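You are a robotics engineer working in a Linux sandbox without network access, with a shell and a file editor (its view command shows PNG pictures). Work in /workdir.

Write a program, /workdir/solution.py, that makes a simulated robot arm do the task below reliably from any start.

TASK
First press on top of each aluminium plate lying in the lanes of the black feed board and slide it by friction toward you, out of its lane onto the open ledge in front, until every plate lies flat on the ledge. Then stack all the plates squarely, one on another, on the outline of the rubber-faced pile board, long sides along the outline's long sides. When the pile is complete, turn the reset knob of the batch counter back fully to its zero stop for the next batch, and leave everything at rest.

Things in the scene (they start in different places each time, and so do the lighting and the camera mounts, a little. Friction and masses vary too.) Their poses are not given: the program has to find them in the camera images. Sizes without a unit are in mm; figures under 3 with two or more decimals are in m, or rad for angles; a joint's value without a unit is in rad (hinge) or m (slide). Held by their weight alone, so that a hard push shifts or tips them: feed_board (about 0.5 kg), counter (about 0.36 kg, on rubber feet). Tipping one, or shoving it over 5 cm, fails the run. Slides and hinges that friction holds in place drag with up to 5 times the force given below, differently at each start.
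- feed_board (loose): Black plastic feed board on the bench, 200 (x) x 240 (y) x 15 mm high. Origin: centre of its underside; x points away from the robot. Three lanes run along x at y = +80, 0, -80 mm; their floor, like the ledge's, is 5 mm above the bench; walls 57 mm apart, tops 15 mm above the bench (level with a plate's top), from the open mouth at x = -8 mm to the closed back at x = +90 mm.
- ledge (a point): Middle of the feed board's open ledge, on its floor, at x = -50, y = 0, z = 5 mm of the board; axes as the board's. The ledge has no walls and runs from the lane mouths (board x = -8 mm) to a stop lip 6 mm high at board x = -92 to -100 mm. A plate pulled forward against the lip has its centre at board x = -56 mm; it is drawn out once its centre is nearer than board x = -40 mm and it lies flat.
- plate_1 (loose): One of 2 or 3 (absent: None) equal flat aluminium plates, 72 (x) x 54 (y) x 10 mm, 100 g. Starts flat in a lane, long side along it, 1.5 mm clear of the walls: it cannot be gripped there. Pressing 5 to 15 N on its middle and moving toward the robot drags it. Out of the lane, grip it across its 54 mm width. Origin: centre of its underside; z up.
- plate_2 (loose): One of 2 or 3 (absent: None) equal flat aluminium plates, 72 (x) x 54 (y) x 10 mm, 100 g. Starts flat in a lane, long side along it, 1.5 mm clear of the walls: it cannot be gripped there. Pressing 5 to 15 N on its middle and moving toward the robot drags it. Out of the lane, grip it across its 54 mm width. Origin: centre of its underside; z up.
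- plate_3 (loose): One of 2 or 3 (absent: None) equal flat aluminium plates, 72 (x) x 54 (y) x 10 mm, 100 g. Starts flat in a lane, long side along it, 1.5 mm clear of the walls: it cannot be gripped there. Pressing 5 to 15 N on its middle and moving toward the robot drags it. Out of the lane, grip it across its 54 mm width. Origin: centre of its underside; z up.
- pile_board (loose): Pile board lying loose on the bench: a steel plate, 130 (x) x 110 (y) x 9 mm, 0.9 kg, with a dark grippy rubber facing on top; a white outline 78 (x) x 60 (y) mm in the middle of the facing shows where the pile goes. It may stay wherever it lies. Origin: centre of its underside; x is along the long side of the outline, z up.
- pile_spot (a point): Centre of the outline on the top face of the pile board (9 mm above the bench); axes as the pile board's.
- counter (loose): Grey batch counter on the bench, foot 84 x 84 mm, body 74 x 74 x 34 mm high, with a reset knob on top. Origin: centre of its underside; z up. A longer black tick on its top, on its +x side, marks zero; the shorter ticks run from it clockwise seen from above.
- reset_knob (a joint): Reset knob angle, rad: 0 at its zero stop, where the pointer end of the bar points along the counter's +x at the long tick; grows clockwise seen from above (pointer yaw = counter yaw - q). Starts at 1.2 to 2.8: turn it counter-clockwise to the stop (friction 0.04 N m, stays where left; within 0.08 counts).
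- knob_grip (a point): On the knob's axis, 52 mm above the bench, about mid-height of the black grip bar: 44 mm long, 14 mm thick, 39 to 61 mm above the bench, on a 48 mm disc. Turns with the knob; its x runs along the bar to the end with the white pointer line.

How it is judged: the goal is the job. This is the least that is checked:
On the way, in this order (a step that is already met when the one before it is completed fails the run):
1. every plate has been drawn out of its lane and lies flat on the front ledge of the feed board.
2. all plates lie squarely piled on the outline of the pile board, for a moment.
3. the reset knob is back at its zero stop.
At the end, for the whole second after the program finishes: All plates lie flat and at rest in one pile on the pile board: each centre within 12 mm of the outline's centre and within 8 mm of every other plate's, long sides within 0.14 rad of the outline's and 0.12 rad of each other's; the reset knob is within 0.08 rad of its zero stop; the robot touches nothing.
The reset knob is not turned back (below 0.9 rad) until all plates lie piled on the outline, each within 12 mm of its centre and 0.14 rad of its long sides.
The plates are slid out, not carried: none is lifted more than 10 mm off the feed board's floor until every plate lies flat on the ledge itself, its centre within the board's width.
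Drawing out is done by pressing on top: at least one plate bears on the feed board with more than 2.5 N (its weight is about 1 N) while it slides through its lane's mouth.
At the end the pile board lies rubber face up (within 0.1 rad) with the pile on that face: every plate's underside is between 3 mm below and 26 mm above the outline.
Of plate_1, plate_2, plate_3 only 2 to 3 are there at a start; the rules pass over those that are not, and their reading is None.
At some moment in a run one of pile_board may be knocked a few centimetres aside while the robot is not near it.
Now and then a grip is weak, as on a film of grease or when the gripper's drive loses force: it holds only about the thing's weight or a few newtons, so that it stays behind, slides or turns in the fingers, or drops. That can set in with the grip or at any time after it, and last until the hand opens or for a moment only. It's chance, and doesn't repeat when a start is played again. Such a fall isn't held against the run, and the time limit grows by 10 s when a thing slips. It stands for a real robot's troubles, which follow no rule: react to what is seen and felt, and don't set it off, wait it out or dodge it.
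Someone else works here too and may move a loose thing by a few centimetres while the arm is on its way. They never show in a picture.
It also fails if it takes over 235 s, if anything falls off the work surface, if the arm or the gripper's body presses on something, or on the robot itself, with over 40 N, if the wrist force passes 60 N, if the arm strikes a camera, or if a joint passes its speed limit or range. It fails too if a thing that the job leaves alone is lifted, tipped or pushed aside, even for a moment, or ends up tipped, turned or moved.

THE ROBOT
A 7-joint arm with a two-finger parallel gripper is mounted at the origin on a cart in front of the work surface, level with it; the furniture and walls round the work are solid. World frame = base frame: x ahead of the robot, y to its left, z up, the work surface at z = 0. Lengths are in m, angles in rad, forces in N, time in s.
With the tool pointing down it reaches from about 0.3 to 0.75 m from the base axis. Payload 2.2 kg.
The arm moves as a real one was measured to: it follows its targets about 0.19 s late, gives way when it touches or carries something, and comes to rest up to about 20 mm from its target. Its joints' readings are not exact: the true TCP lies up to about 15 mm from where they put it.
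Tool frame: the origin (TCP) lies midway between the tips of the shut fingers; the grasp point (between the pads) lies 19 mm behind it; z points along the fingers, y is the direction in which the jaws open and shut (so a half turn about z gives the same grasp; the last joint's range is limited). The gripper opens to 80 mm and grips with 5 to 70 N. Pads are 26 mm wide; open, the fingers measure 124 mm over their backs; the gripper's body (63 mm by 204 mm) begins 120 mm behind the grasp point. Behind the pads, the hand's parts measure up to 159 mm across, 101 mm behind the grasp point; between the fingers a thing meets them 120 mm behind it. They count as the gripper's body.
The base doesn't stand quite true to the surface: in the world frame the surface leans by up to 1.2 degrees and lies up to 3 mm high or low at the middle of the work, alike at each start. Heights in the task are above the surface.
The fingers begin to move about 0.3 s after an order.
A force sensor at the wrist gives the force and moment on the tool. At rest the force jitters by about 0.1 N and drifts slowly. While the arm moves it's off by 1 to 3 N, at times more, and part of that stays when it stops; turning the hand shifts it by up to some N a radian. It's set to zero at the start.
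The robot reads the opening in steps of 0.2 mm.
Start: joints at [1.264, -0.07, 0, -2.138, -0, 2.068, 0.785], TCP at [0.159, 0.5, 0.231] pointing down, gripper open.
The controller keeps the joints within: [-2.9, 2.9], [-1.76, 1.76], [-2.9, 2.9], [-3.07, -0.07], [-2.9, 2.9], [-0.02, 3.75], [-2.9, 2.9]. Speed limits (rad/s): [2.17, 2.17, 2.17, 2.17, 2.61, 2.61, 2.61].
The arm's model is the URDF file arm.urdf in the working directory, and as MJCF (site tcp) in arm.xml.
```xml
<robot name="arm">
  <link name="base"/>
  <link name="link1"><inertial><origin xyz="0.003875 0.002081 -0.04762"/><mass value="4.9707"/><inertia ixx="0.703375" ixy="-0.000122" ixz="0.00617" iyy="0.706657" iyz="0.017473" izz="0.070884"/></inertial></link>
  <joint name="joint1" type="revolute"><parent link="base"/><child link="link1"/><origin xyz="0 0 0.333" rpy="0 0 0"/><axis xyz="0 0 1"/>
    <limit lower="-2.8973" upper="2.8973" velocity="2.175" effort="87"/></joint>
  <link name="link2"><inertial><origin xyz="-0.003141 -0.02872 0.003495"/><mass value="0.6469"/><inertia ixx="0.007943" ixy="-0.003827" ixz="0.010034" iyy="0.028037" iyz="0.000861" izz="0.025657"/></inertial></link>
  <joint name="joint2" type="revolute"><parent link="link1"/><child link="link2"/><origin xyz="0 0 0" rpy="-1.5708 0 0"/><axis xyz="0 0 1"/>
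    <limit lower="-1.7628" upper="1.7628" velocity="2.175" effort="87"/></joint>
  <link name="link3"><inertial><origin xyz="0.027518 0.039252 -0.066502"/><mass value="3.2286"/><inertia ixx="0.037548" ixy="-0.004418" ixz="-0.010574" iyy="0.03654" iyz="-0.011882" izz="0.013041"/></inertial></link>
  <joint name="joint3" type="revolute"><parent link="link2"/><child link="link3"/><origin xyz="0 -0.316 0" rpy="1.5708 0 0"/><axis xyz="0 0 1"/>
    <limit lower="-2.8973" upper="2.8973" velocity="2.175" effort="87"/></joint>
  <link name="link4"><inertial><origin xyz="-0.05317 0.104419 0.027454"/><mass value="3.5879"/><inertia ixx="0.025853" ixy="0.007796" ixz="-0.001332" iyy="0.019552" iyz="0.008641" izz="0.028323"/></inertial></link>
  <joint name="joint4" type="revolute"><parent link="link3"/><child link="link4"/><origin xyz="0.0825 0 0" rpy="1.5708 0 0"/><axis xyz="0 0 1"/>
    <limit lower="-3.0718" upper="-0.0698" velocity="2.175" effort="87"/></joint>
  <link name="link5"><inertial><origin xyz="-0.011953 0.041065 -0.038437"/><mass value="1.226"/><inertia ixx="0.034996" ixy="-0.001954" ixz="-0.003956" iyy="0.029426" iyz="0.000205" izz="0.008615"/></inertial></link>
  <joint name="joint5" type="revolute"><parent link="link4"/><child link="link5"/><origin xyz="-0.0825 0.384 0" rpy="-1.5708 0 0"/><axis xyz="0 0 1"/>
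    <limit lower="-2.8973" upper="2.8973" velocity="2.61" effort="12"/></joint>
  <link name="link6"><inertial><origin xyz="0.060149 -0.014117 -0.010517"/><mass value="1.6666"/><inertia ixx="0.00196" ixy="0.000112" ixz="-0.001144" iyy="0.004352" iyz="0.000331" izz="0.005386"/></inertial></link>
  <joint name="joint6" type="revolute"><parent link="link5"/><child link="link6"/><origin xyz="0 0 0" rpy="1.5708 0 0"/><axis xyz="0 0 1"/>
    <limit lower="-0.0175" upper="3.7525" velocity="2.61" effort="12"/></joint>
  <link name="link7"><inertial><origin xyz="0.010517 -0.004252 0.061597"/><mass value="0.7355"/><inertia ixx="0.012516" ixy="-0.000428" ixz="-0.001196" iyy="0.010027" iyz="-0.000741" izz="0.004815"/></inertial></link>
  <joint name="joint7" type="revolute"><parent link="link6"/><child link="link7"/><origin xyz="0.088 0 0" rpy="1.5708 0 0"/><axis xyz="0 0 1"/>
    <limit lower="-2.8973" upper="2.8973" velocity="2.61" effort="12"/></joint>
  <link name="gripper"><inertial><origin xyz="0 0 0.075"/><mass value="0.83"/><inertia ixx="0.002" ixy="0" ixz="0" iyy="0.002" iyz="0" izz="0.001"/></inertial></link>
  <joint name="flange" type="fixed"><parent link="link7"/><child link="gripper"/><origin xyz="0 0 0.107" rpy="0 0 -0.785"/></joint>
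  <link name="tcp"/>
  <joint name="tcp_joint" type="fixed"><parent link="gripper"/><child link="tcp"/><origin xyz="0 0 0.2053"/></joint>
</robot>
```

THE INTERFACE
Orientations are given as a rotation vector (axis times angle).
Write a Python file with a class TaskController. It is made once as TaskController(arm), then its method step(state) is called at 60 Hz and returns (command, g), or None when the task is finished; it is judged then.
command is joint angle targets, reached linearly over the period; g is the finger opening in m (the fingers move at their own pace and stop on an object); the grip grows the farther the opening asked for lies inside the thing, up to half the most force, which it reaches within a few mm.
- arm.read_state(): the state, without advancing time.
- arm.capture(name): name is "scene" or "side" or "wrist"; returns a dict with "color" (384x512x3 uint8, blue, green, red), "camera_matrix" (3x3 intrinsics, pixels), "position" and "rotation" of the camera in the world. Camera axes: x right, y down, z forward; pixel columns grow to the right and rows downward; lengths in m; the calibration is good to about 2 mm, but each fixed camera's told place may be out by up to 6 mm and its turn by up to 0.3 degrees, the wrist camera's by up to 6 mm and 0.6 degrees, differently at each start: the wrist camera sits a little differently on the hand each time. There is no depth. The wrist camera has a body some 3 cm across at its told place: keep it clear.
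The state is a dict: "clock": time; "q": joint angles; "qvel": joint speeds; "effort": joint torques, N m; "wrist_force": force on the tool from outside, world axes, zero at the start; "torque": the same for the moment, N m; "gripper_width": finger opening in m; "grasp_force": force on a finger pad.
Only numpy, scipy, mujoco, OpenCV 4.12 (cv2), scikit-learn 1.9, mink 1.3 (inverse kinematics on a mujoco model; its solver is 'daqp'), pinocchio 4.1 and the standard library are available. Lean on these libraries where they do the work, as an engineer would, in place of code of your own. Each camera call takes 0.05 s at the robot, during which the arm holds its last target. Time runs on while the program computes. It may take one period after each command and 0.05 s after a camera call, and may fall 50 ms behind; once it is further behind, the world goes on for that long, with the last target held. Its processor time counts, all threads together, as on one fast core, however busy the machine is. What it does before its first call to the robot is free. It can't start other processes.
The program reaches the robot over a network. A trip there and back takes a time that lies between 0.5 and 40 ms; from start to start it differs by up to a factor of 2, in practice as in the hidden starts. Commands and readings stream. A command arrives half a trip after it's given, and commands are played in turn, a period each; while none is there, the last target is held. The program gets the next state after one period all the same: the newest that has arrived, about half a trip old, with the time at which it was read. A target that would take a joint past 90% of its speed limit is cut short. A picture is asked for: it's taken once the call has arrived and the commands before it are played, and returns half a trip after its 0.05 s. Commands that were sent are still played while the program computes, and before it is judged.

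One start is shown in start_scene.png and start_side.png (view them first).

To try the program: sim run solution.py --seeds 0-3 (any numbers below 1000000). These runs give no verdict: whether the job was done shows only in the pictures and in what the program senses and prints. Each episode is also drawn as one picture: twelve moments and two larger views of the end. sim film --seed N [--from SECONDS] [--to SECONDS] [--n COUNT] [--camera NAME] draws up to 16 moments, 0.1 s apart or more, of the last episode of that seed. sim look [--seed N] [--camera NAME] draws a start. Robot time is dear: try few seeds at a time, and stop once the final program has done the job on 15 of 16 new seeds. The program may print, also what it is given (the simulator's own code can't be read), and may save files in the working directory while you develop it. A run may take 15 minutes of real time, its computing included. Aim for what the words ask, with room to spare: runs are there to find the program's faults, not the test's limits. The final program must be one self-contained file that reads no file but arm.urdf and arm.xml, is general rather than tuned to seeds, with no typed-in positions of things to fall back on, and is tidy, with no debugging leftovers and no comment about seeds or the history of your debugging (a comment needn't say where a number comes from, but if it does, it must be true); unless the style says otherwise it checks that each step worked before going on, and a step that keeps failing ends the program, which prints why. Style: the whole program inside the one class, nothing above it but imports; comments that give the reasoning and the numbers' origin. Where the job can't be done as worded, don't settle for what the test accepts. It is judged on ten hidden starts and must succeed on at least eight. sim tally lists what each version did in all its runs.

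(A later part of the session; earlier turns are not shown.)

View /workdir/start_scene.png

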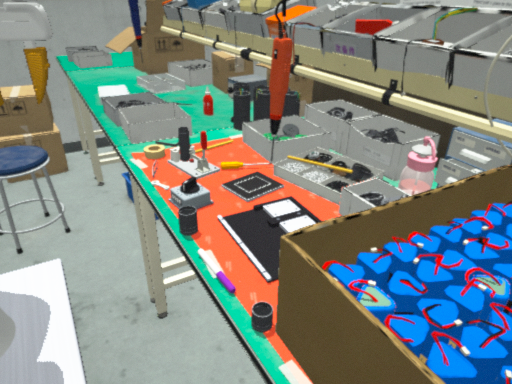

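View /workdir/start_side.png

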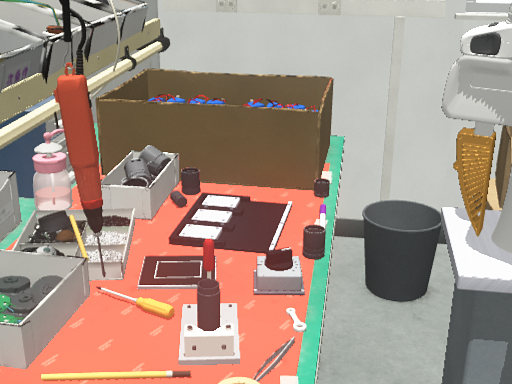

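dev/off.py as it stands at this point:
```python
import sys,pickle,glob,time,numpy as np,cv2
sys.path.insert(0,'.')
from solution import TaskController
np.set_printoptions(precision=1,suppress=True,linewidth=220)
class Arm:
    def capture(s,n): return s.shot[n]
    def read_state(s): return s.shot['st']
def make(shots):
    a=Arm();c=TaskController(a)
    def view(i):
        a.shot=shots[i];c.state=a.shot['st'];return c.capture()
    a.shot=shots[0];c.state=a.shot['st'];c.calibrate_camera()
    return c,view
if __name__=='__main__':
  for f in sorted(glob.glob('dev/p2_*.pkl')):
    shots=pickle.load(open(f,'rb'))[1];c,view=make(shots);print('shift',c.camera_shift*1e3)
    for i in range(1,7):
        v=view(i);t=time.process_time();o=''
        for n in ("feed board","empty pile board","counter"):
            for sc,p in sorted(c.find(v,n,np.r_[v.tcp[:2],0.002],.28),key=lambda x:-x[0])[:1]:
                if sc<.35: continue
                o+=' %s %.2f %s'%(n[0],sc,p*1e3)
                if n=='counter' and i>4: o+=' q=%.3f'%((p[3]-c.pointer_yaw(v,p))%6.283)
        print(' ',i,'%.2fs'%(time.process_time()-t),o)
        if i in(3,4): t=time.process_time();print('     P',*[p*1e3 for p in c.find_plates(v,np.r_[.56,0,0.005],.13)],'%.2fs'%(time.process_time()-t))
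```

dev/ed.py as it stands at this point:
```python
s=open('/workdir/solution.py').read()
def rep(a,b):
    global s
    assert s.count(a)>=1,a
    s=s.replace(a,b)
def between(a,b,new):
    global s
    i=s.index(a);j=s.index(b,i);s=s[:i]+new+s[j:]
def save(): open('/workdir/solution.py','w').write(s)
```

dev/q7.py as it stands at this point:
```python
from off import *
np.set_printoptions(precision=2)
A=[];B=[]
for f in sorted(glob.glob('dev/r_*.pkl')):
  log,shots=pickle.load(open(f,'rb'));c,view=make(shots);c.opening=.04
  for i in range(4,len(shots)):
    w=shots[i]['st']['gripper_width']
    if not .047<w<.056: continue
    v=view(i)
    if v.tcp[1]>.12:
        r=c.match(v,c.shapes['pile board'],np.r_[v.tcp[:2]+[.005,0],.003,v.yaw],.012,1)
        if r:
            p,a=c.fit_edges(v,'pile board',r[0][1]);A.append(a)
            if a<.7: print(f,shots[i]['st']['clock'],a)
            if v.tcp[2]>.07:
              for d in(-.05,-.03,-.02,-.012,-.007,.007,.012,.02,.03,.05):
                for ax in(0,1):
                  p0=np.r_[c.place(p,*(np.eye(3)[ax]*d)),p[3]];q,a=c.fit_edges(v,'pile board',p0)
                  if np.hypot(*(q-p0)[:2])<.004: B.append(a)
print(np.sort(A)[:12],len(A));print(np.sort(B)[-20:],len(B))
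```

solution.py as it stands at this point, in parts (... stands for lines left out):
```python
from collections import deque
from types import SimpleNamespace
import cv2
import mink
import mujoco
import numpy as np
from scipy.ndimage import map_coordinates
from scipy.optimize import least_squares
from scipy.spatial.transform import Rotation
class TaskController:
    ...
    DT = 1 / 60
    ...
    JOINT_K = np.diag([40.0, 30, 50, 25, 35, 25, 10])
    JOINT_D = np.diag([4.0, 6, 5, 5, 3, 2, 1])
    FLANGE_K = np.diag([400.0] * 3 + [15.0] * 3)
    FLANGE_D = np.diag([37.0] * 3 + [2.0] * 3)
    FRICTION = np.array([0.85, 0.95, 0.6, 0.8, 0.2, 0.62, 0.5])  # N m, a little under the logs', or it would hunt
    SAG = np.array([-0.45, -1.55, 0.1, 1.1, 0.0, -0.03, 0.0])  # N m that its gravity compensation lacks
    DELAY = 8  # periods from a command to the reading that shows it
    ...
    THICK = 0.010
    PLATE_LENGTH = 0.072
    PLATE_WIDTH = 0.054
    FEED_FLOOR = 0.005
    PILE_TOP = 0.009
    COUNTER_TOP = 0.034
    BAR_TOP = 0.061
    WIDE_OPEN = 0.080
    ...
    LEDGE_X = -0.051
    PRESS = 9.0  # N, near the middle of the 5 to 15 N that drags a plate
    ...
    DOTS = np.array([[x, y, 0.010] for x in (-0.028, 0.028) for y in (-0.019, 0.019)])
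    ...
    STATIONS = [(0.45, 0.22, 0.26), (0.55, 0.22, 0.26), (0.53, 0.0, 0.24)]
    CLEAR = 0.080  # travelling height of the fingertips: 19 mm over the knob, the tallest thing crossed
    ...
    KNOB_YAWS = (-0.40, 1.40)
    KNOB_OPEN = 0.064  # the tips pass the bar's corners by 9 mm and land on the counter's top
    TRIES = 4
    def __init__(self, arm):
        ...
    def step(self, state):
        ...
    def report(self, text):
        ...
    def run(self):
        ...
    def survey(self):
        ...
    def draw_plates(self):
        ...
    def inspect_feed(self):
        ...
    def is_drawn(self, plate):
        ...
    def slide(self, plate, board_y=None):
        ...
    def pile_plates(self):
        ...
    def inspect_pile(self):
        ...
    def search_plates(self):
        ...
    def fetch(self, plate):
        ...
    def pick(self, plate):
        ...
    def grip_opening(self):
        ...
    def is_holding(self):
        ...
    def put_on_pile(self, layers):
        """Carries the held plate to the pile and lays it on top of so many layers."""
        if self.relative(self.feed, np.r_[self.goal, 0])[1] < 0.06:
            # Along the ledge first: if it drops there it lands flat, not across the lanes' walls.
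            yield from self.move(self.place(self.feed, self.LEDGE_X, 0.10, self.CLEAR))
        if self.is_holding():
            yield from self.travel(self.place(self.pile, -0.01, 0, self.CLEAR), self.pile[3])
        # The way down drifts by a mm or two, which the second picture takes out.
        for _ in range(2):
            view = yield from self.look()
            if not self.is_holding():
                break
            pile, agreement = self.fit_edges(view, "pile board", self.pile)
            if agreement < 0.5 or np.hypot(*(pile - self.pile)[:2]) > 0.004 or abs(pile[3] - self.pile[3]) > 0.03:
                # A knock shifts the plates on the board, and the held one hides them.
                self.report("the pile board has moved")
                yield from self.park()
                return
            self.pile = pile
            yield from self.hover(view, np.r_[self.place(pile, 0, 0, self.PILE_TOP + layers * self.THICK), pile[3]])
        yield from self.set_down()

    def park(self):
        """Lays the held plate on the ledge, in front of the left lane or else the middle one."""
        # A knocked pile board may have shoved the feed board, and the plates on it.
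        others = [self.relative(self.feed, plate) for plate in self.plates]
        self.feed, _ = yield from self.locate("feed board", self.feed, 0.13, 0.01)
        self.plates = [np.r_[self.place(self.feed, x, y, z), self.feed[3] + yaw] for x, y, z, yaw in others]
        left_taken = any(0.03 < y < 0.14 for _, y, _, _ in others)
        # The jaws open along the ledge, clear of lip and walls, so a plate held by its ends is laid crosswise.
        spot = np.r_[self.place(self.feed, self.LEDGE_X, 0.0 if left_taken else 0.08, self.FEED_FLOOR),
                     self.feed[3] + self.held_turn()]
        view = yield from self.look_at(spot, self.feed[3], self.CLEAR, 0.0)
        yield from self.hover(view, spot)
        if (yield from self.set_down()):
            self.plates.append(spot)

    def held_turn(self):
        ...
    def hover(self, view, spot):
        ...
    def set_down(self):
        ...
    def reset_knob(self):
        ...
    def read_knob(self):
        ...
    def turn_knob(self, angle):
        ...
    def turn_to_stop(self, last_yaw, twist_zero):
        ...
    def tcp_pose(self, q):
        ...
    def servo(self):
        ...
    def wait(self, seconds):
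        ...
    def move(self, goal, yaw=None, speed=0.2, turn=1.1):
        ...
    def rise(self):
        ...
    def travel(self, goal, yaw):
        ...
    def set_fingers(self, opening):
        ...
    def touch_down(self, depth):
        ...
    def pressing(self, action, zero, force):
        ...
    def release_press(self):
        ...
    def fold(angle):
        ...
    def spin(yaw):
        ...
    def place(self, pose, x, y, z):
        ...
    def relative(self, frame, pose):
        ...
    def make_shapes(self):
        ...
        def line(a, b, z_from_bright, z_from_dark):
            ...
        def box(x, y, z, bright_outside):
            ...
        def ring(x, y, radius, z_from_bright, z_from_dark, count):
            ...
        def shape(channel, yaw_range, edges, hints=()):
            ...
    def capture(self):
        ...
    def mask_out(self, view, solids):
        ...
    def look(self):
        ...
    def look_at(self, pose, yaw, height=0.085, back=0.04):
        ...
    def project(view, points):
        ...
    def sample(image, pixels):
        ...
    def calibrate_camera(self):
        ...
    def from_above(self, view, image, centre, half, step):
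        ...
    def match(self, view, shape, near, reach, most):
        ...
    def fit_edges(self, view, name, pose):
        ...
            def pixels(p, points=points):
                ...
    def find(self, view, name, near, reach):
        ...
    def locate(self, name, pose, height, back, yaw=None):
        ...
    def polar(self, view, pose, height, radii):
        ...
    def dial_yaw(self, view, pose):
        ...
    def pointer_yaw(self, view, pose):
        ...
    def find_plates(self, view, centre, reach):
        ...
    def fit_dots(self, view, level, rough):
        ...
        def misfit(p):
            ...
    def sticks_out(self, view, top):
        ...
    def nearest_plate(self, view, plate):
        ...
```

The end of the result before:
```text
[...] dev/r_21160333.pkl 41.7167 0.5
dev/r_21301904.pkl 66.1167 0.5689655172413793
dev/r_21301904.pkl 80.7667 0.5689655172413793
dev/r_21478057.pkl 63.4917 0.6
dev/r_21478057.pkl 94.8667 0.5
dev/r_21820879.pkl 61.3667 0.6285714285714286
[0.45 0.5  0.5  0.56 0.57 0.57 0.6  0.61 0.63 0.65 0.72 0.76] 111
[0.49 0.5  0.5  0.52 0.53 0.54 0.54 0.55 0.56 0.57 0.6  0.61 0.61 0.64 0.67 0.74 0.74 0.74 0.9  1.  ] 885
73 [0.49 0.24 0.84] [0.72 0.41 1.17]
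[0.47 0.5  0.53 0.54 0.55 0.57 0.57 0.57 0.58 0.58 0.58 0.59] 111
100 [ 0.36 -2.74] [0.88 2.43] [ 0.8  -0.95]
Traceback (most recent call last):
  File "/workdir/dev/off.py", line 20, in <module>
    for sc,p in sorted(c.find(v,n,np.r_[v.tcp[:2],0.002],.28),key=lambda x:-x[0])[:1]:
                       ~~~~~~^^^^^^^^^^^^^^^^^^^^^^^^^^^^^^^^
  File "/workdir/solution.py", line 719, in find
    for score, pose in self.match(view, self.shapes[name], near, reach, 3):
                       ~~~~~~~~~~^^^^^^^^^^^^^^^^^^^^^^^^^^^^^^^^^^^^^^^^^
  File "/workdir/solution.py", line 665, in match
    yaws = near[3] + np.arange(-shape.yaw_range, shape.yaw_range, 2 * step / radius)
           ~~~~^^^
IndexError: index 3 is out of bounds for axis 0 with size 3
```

```bash
cd /workdir; cat > dev/q8.py <<'E'
from off import *
ims=[]
for f,t in(('21160333',41.7),('21478057',94.87),('20784020',40.03),('21301904',66.1)):
  log,shots=pickle.load(open('dev/r_%s.pkl'%f,'rb'));c,view=make(shots);c.opening=.04
  i=np.argmin([abs(s['st']['clock']-t) for s in shots]);v=view(i)
  r=c.match(v,c.shapes['pile board'],np.r_[v.tcp[:2]+[.005,0],.003,v.yaw],.012,1);p,a=c.fit_edges(v,'pile board',r[0][1])
  im=cv2.resize((v.image*(.6+.4*v.past_load[...,None])).astype(np.uint8),None,fx=3,fy=3)
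  for e in c.shapes['pile board'].edges:
    u=c.project(v,c.place(p,*e[:3]));cv2.circle(im,tuple(int(x) for x in u*3+1),1,(0,255,0),-1)
  ims.append(im[280:1000,400:1100]);print(p,a)
cv2.imwrite('dev/o.png',np.vstack([np.hstack(ims[:2]),np.hstack(ims[2:])]))
E
python dev/q8.py
```

View /workdir/dev/o.png

```text
[ 0.5  0.3 -0.   0. ] 0.5
[ 0.7  0.2  0.  -0.3] 0.5
[ 0.6  0.2  0.  -0.1] 0.5555555555555556
[0.4 0.2 0.  0.2] 0.5689655172413793
```

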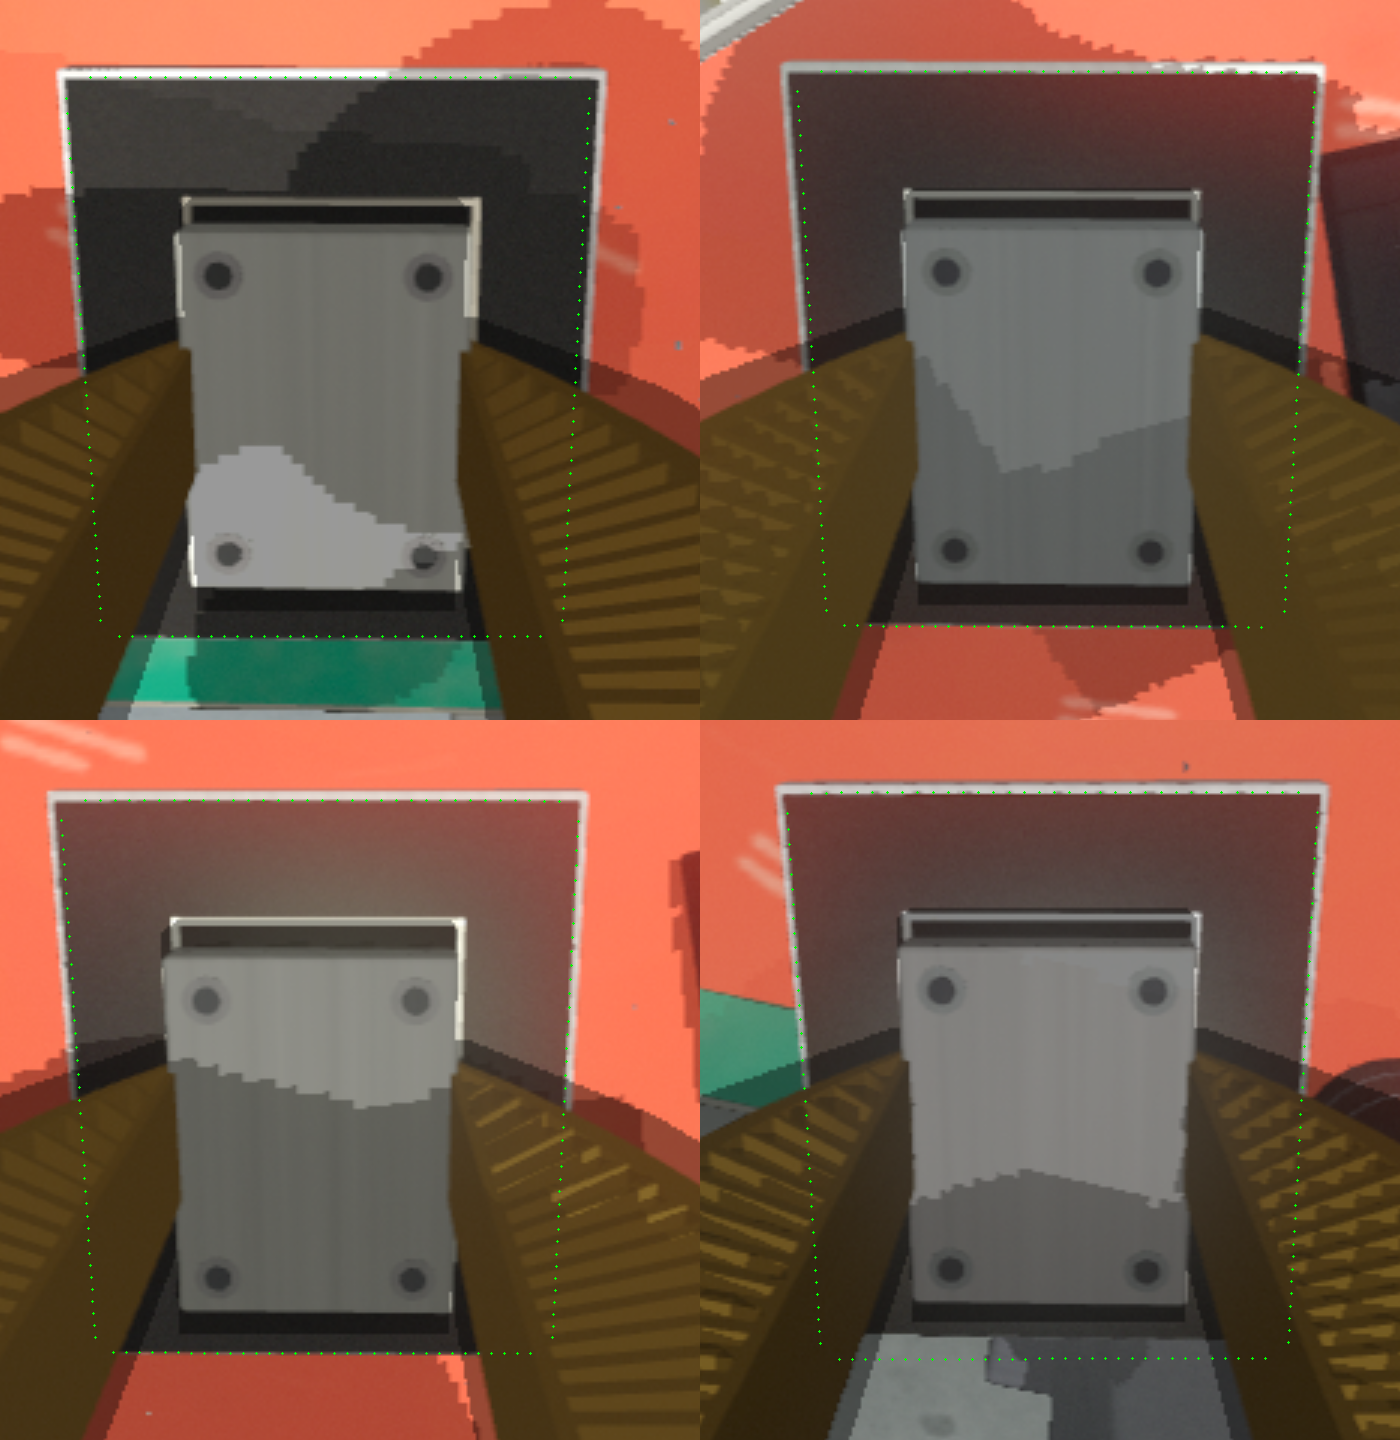

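```bash
cd /workdir/dev; cp bak.py ../solution.py; python - <<'E'
from ed import *
between("        # The way down drifts by a mm","        yield from self.set_down()\n\n    def park",'''        # The way down drifts by a mm or two, which a second picture takes out if it fits well.
        for first in (True, False):
            view = yield from self.look()
            if not self.is_holding():
                break
            pile, agreement = self.fit_edges(view, "pile board", self.pile)
            if agreement > 0.7 and np.hypot(*(pile - self.pile)[:2]) < 0.004 and abs(pile[3] - self.pile[3]) < 0.03:
                self.pile = pile
            elif first:
                # A knock shifts the plates on the board, and the held one hides them.
                self.report("the pile board has moved")
                yield from self.park()
                return
            spot = self.place(self.pile, 0, 0, self.PILE_TOP + layers * self.THICK)
            yield from self.hover(view, np.r_[spot, self.pile[3]])
''')
save()
E
cd ..; sed -i 's/if a<.7: print/if a<.9 and v.tcp[2]>.07: print/' dev/q7.py; python dev/q7.py; awk 'length>120{print FILENAME": "FNR}' solution.py; sim run solution.py --seeds 100-107
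```

```text
dev/r_20789423.pkl 43.1 0.5824175824175825
[0.58 0.69 0.71 0.75 0.78 0.8  0.81 0.81 0.82 0.83 0.84 0.84] 111
[0.68 0.68 0.68 0.68 0.69 0.69 0.69 0.69 0.7  0.7  0.7  0.7  0.7  0.72 0.75 0.76 0.76 0.77 0.84 1.  ] 885
seed 100: ran (98.88 s, 7.12 s of it while the program computed)
  peaks (forces smoothed over 0.04 s; joint_speed as a share of its limit): {'wrist_N': 22.61, 'joint_speed': 0.79}; upsets: ['pile_board knocked at 19.7 s']
  printed:
     11.8 s  0 of 2 plates on the ledge
     29.3 s  2 of 2 plates on the ledge
     32.6 s  the outline is empty
     45.8 s  layer 1 is off by (1.2, -0.3) mm and -0.003 rad
     59.9 s  layer 2 is off by (1.4, -0.2) mm and 0.000 rad
     61.9 s  knob at 2.309 rad
     72.6 s  knob at 1.951 rad
     83.9 s  knob at 0.384 rad
     94.9 s  knob at -0.000 rad
     96.8 s  layer 2 is off by (1.4, -0.2) mm and -0.001 rad
     96.8 s  done
seed 101: ran (108.73 s, 7.44 s of it while the program computed)
  peaks (forces smoothed over 0.04 s; joint_speed as a share of its limit): {'wrist_N': 22.04, 'joint_speed': 0.81}; upsets: ['pile_board knocked at 27.0 s']
  printed:
     11.8 s  0 of 2 plates on the ledge
     29.2 s  2 of 2 plates on the ledge
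     32.9 s  the outline is empty
     47.3 s  layer 1 is off by (1.0, 0.1) mm and -0.004 rad
     71.0 s  layer 2 is off by (1.3, 0.8) mm and 0.001 rad
     72.8 s  knob at 2.262 rad
     83.2 s  knob at 1.943 rad
     94.2 s  knob at 0.389 rad
    104.9 s  knob at -0.008 rad
    106.6 s  layer 2 is off by (1.7, 0.9) mm and -0.000 rad
    106.6 s  done
seed 102: ran (127.91 s, 8.41 s of it while the program computed)
  peaks (forces smoothed over 0.04 s; joint_speed as a share of its limit): {'wrist_N': 23.0, 'joint_speed': 0.81}; upsets: ['pile_board was moved 26 mm at 18.3 s', 'pile_board knocked at 48.1 s']
  printed:
     11.7 s  0 of 2 plates on the ledge
     29.3 s  2 of 2 plates on the ledge
     32.8 s  the outline is empty
     46.9 s  layer 1 is off by (0.9, 0.5) mm and -0.000 rad
     64.6 s  the pile board has moved
     77.0 s  layer 1 is off by (-7.3, -1.6) mm and -0.076 rad: the pile is not square
     88.7 s  layer 1 is off by (1.0, 0.2) mm and -0.009 rad
    101.8 s  layer 2 is off by (1.2, 0.1) mm and -0.001 rad
    103.4 s  knob at 1.382 rad
    114.0 s  knob at 0.147 rad
    124.3 s  knob at -0.010 rad
    125.8 s  layer 2 is off by (1.5, 0.1) mm and -0.001 rad
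    125.8 s  done
seed 103: ran (86.77 s, 6.97 s of it while the program computed)
  peaks (forces smoothed over 0.04 s; joint_speed as a share of its limit): {'wrist_N': 23.05, 'joint_speed': 0.8}; upsets: ['pile_board was moved 18 mm at 14.5 s', 'pile_board knocked at 29.5 s']
  printed:
     11.8 s  0 of 2 plates on the ledge
     29.3 s  2 of 2 plates on the ledge
     32.9 s  the outline is empty
     46.1 s  layer 1 is off by (1.1, -0.1) mm and 0.002 rad
     60.5 s  layer 2 is off by (1.5, 0.6) mm and -0.001 rad
     62.3 s  knob at 1.306 rad
     72.9 s  knob at 0.121 rad
     83.0 s  knob at -0.006 rad
     84.6 s  layer 2 is off by (1.6, 0.7) mm and 0.001 rad
     84.6 s  done
seed 104: ran (98.35 s, 7.45 s of it while the program computed)
  peaks (forces smoothed over 0.04 s; joint_speed as a share of its limit): {'wrist_N': 24.0, 'joint_speed': 0.8}; upsets: ['pile_board knocked at 24.9 s']
  printed:
     11.9 s  0 of 2 plates on the ledge
     29.3 s  2 of 2 plates on the ledge
     32.9 s  the outline is empty
     47.3 s  layer 1 is off by (0.5, -1.1) mm and -0.003 rad
     71.0 s  layer 2 is off by (2.0, 0.6) mm and 0.000 rad
     72.7 s  knob at 1.506 rad
     83.7 s  knob at 0.179 rad
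     94.6 s  knob at 0.002 rad
     96.2 s  layer 2 is off by (2.0, 0.6) mm and 0.002 rad
     96.2 s  done
seed 105: ran (135.92 s, 8.29 s of it while the program computed)
  peaks (forces smoothed over 0.04 s; joint_speed as a share of its limit): {'wrist_N': 22.51, 'joint_speed': 0.8}; upsets: ['pile_board was moved 29 mm at 14.8 s', 'pile_board knocked at 46.8 s']
  printed:
     11.8 s  0 of 2 plates on the ledge
     29.3 s  2 of 2 plates on the ledge
     32.7 s  the outline is empty
     45.7 s  layer 1 is off by (1.2, 0.1) mm and -0.008 rad
     63.1 s  the pile board has moved
     73.5 s  layer 1 is off by (9.9, 1.5) mm and -0.021 rad: the pile is not square
     85.3 s  layer 1 is off by (1.1, 0.3) mm and -0.004 rad
     98.4 s  layer 2 is off by (1.5, 0.4) mm and -0.001 rad
    100.3 s  knob at 2.348 rad
    110.9 s  knob at 1.612 rad
    122.5 s  knob at 0.040 rad
    132.1 s  knob at -0.014 rad
    133.8 s  layer 2 is off by (1.7, 0.5) mm and -0.003 rad
    133.8 s  done
seed 106: ran (2.13 s, 0.24 s of it while the program computed)
  peaks (forces smoothed over 0.04 s; joint_speed as a share of its limit): {'wrist_N': 0.27, 'joint_speed': 0.01}
  printed:
      0.0 s  stopped: the fingertips don't look as expected
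seed 107: ran (129.98 s, 7.83 s of it while the program computed)
  peaks (forces smoothed over 0.04 s; joint_speed as a share of its limit): {'wrist_N': 23.03, 'joint_speed': 0.81}; upsets: ['pile_board knocked at 18.2 s']
  printed:
     11.8 s  0 of 3 plates on the ledge
     36.6 s  3 of 3 plates on the ledge
     40.1 s  the outline is empty
     53.3 s  layer 1 is off by (1.0, -0.1) mm and -0.003 rad
     67.3 s  layer 2 is off by (1.6, -0.3) mm and -0.005 rad
     90.5 s  layer 3 is off by (1.6, -0.3) mm and -0.005 rad
     92.6 s  knob at 2.612 rad
    103.4 s  knob at 2.010 rad
    114.8 s  knob at 0.446 rad
    126.0 s  knob at 0.002 rad
    127.8 s  layer 3 is off by (1.4, -0.2) mm and -0.000 rad
    127.8 s  done
seed 100 drawn, picture: /workdir/pics/film_49_100.png
seed 101 drawn, picture: /workdir/pics/film_49_101.png
seed 102 drawn, picture: /workdir/pics/film_49_102.png
seed 103 drawn, picture: /workdir/pics/film_49_103.png
seed 104 drawn, picture: /workdir/pics/film_49_104.png
seed 105 drawn, picture: /workdir/pics/film_49_105.png
seed 106 drawn, picture: /workdir/pics/film_49_106.png
seed 107 drawn, picture: /workdir/pics/film_49_107.png
8 run
```

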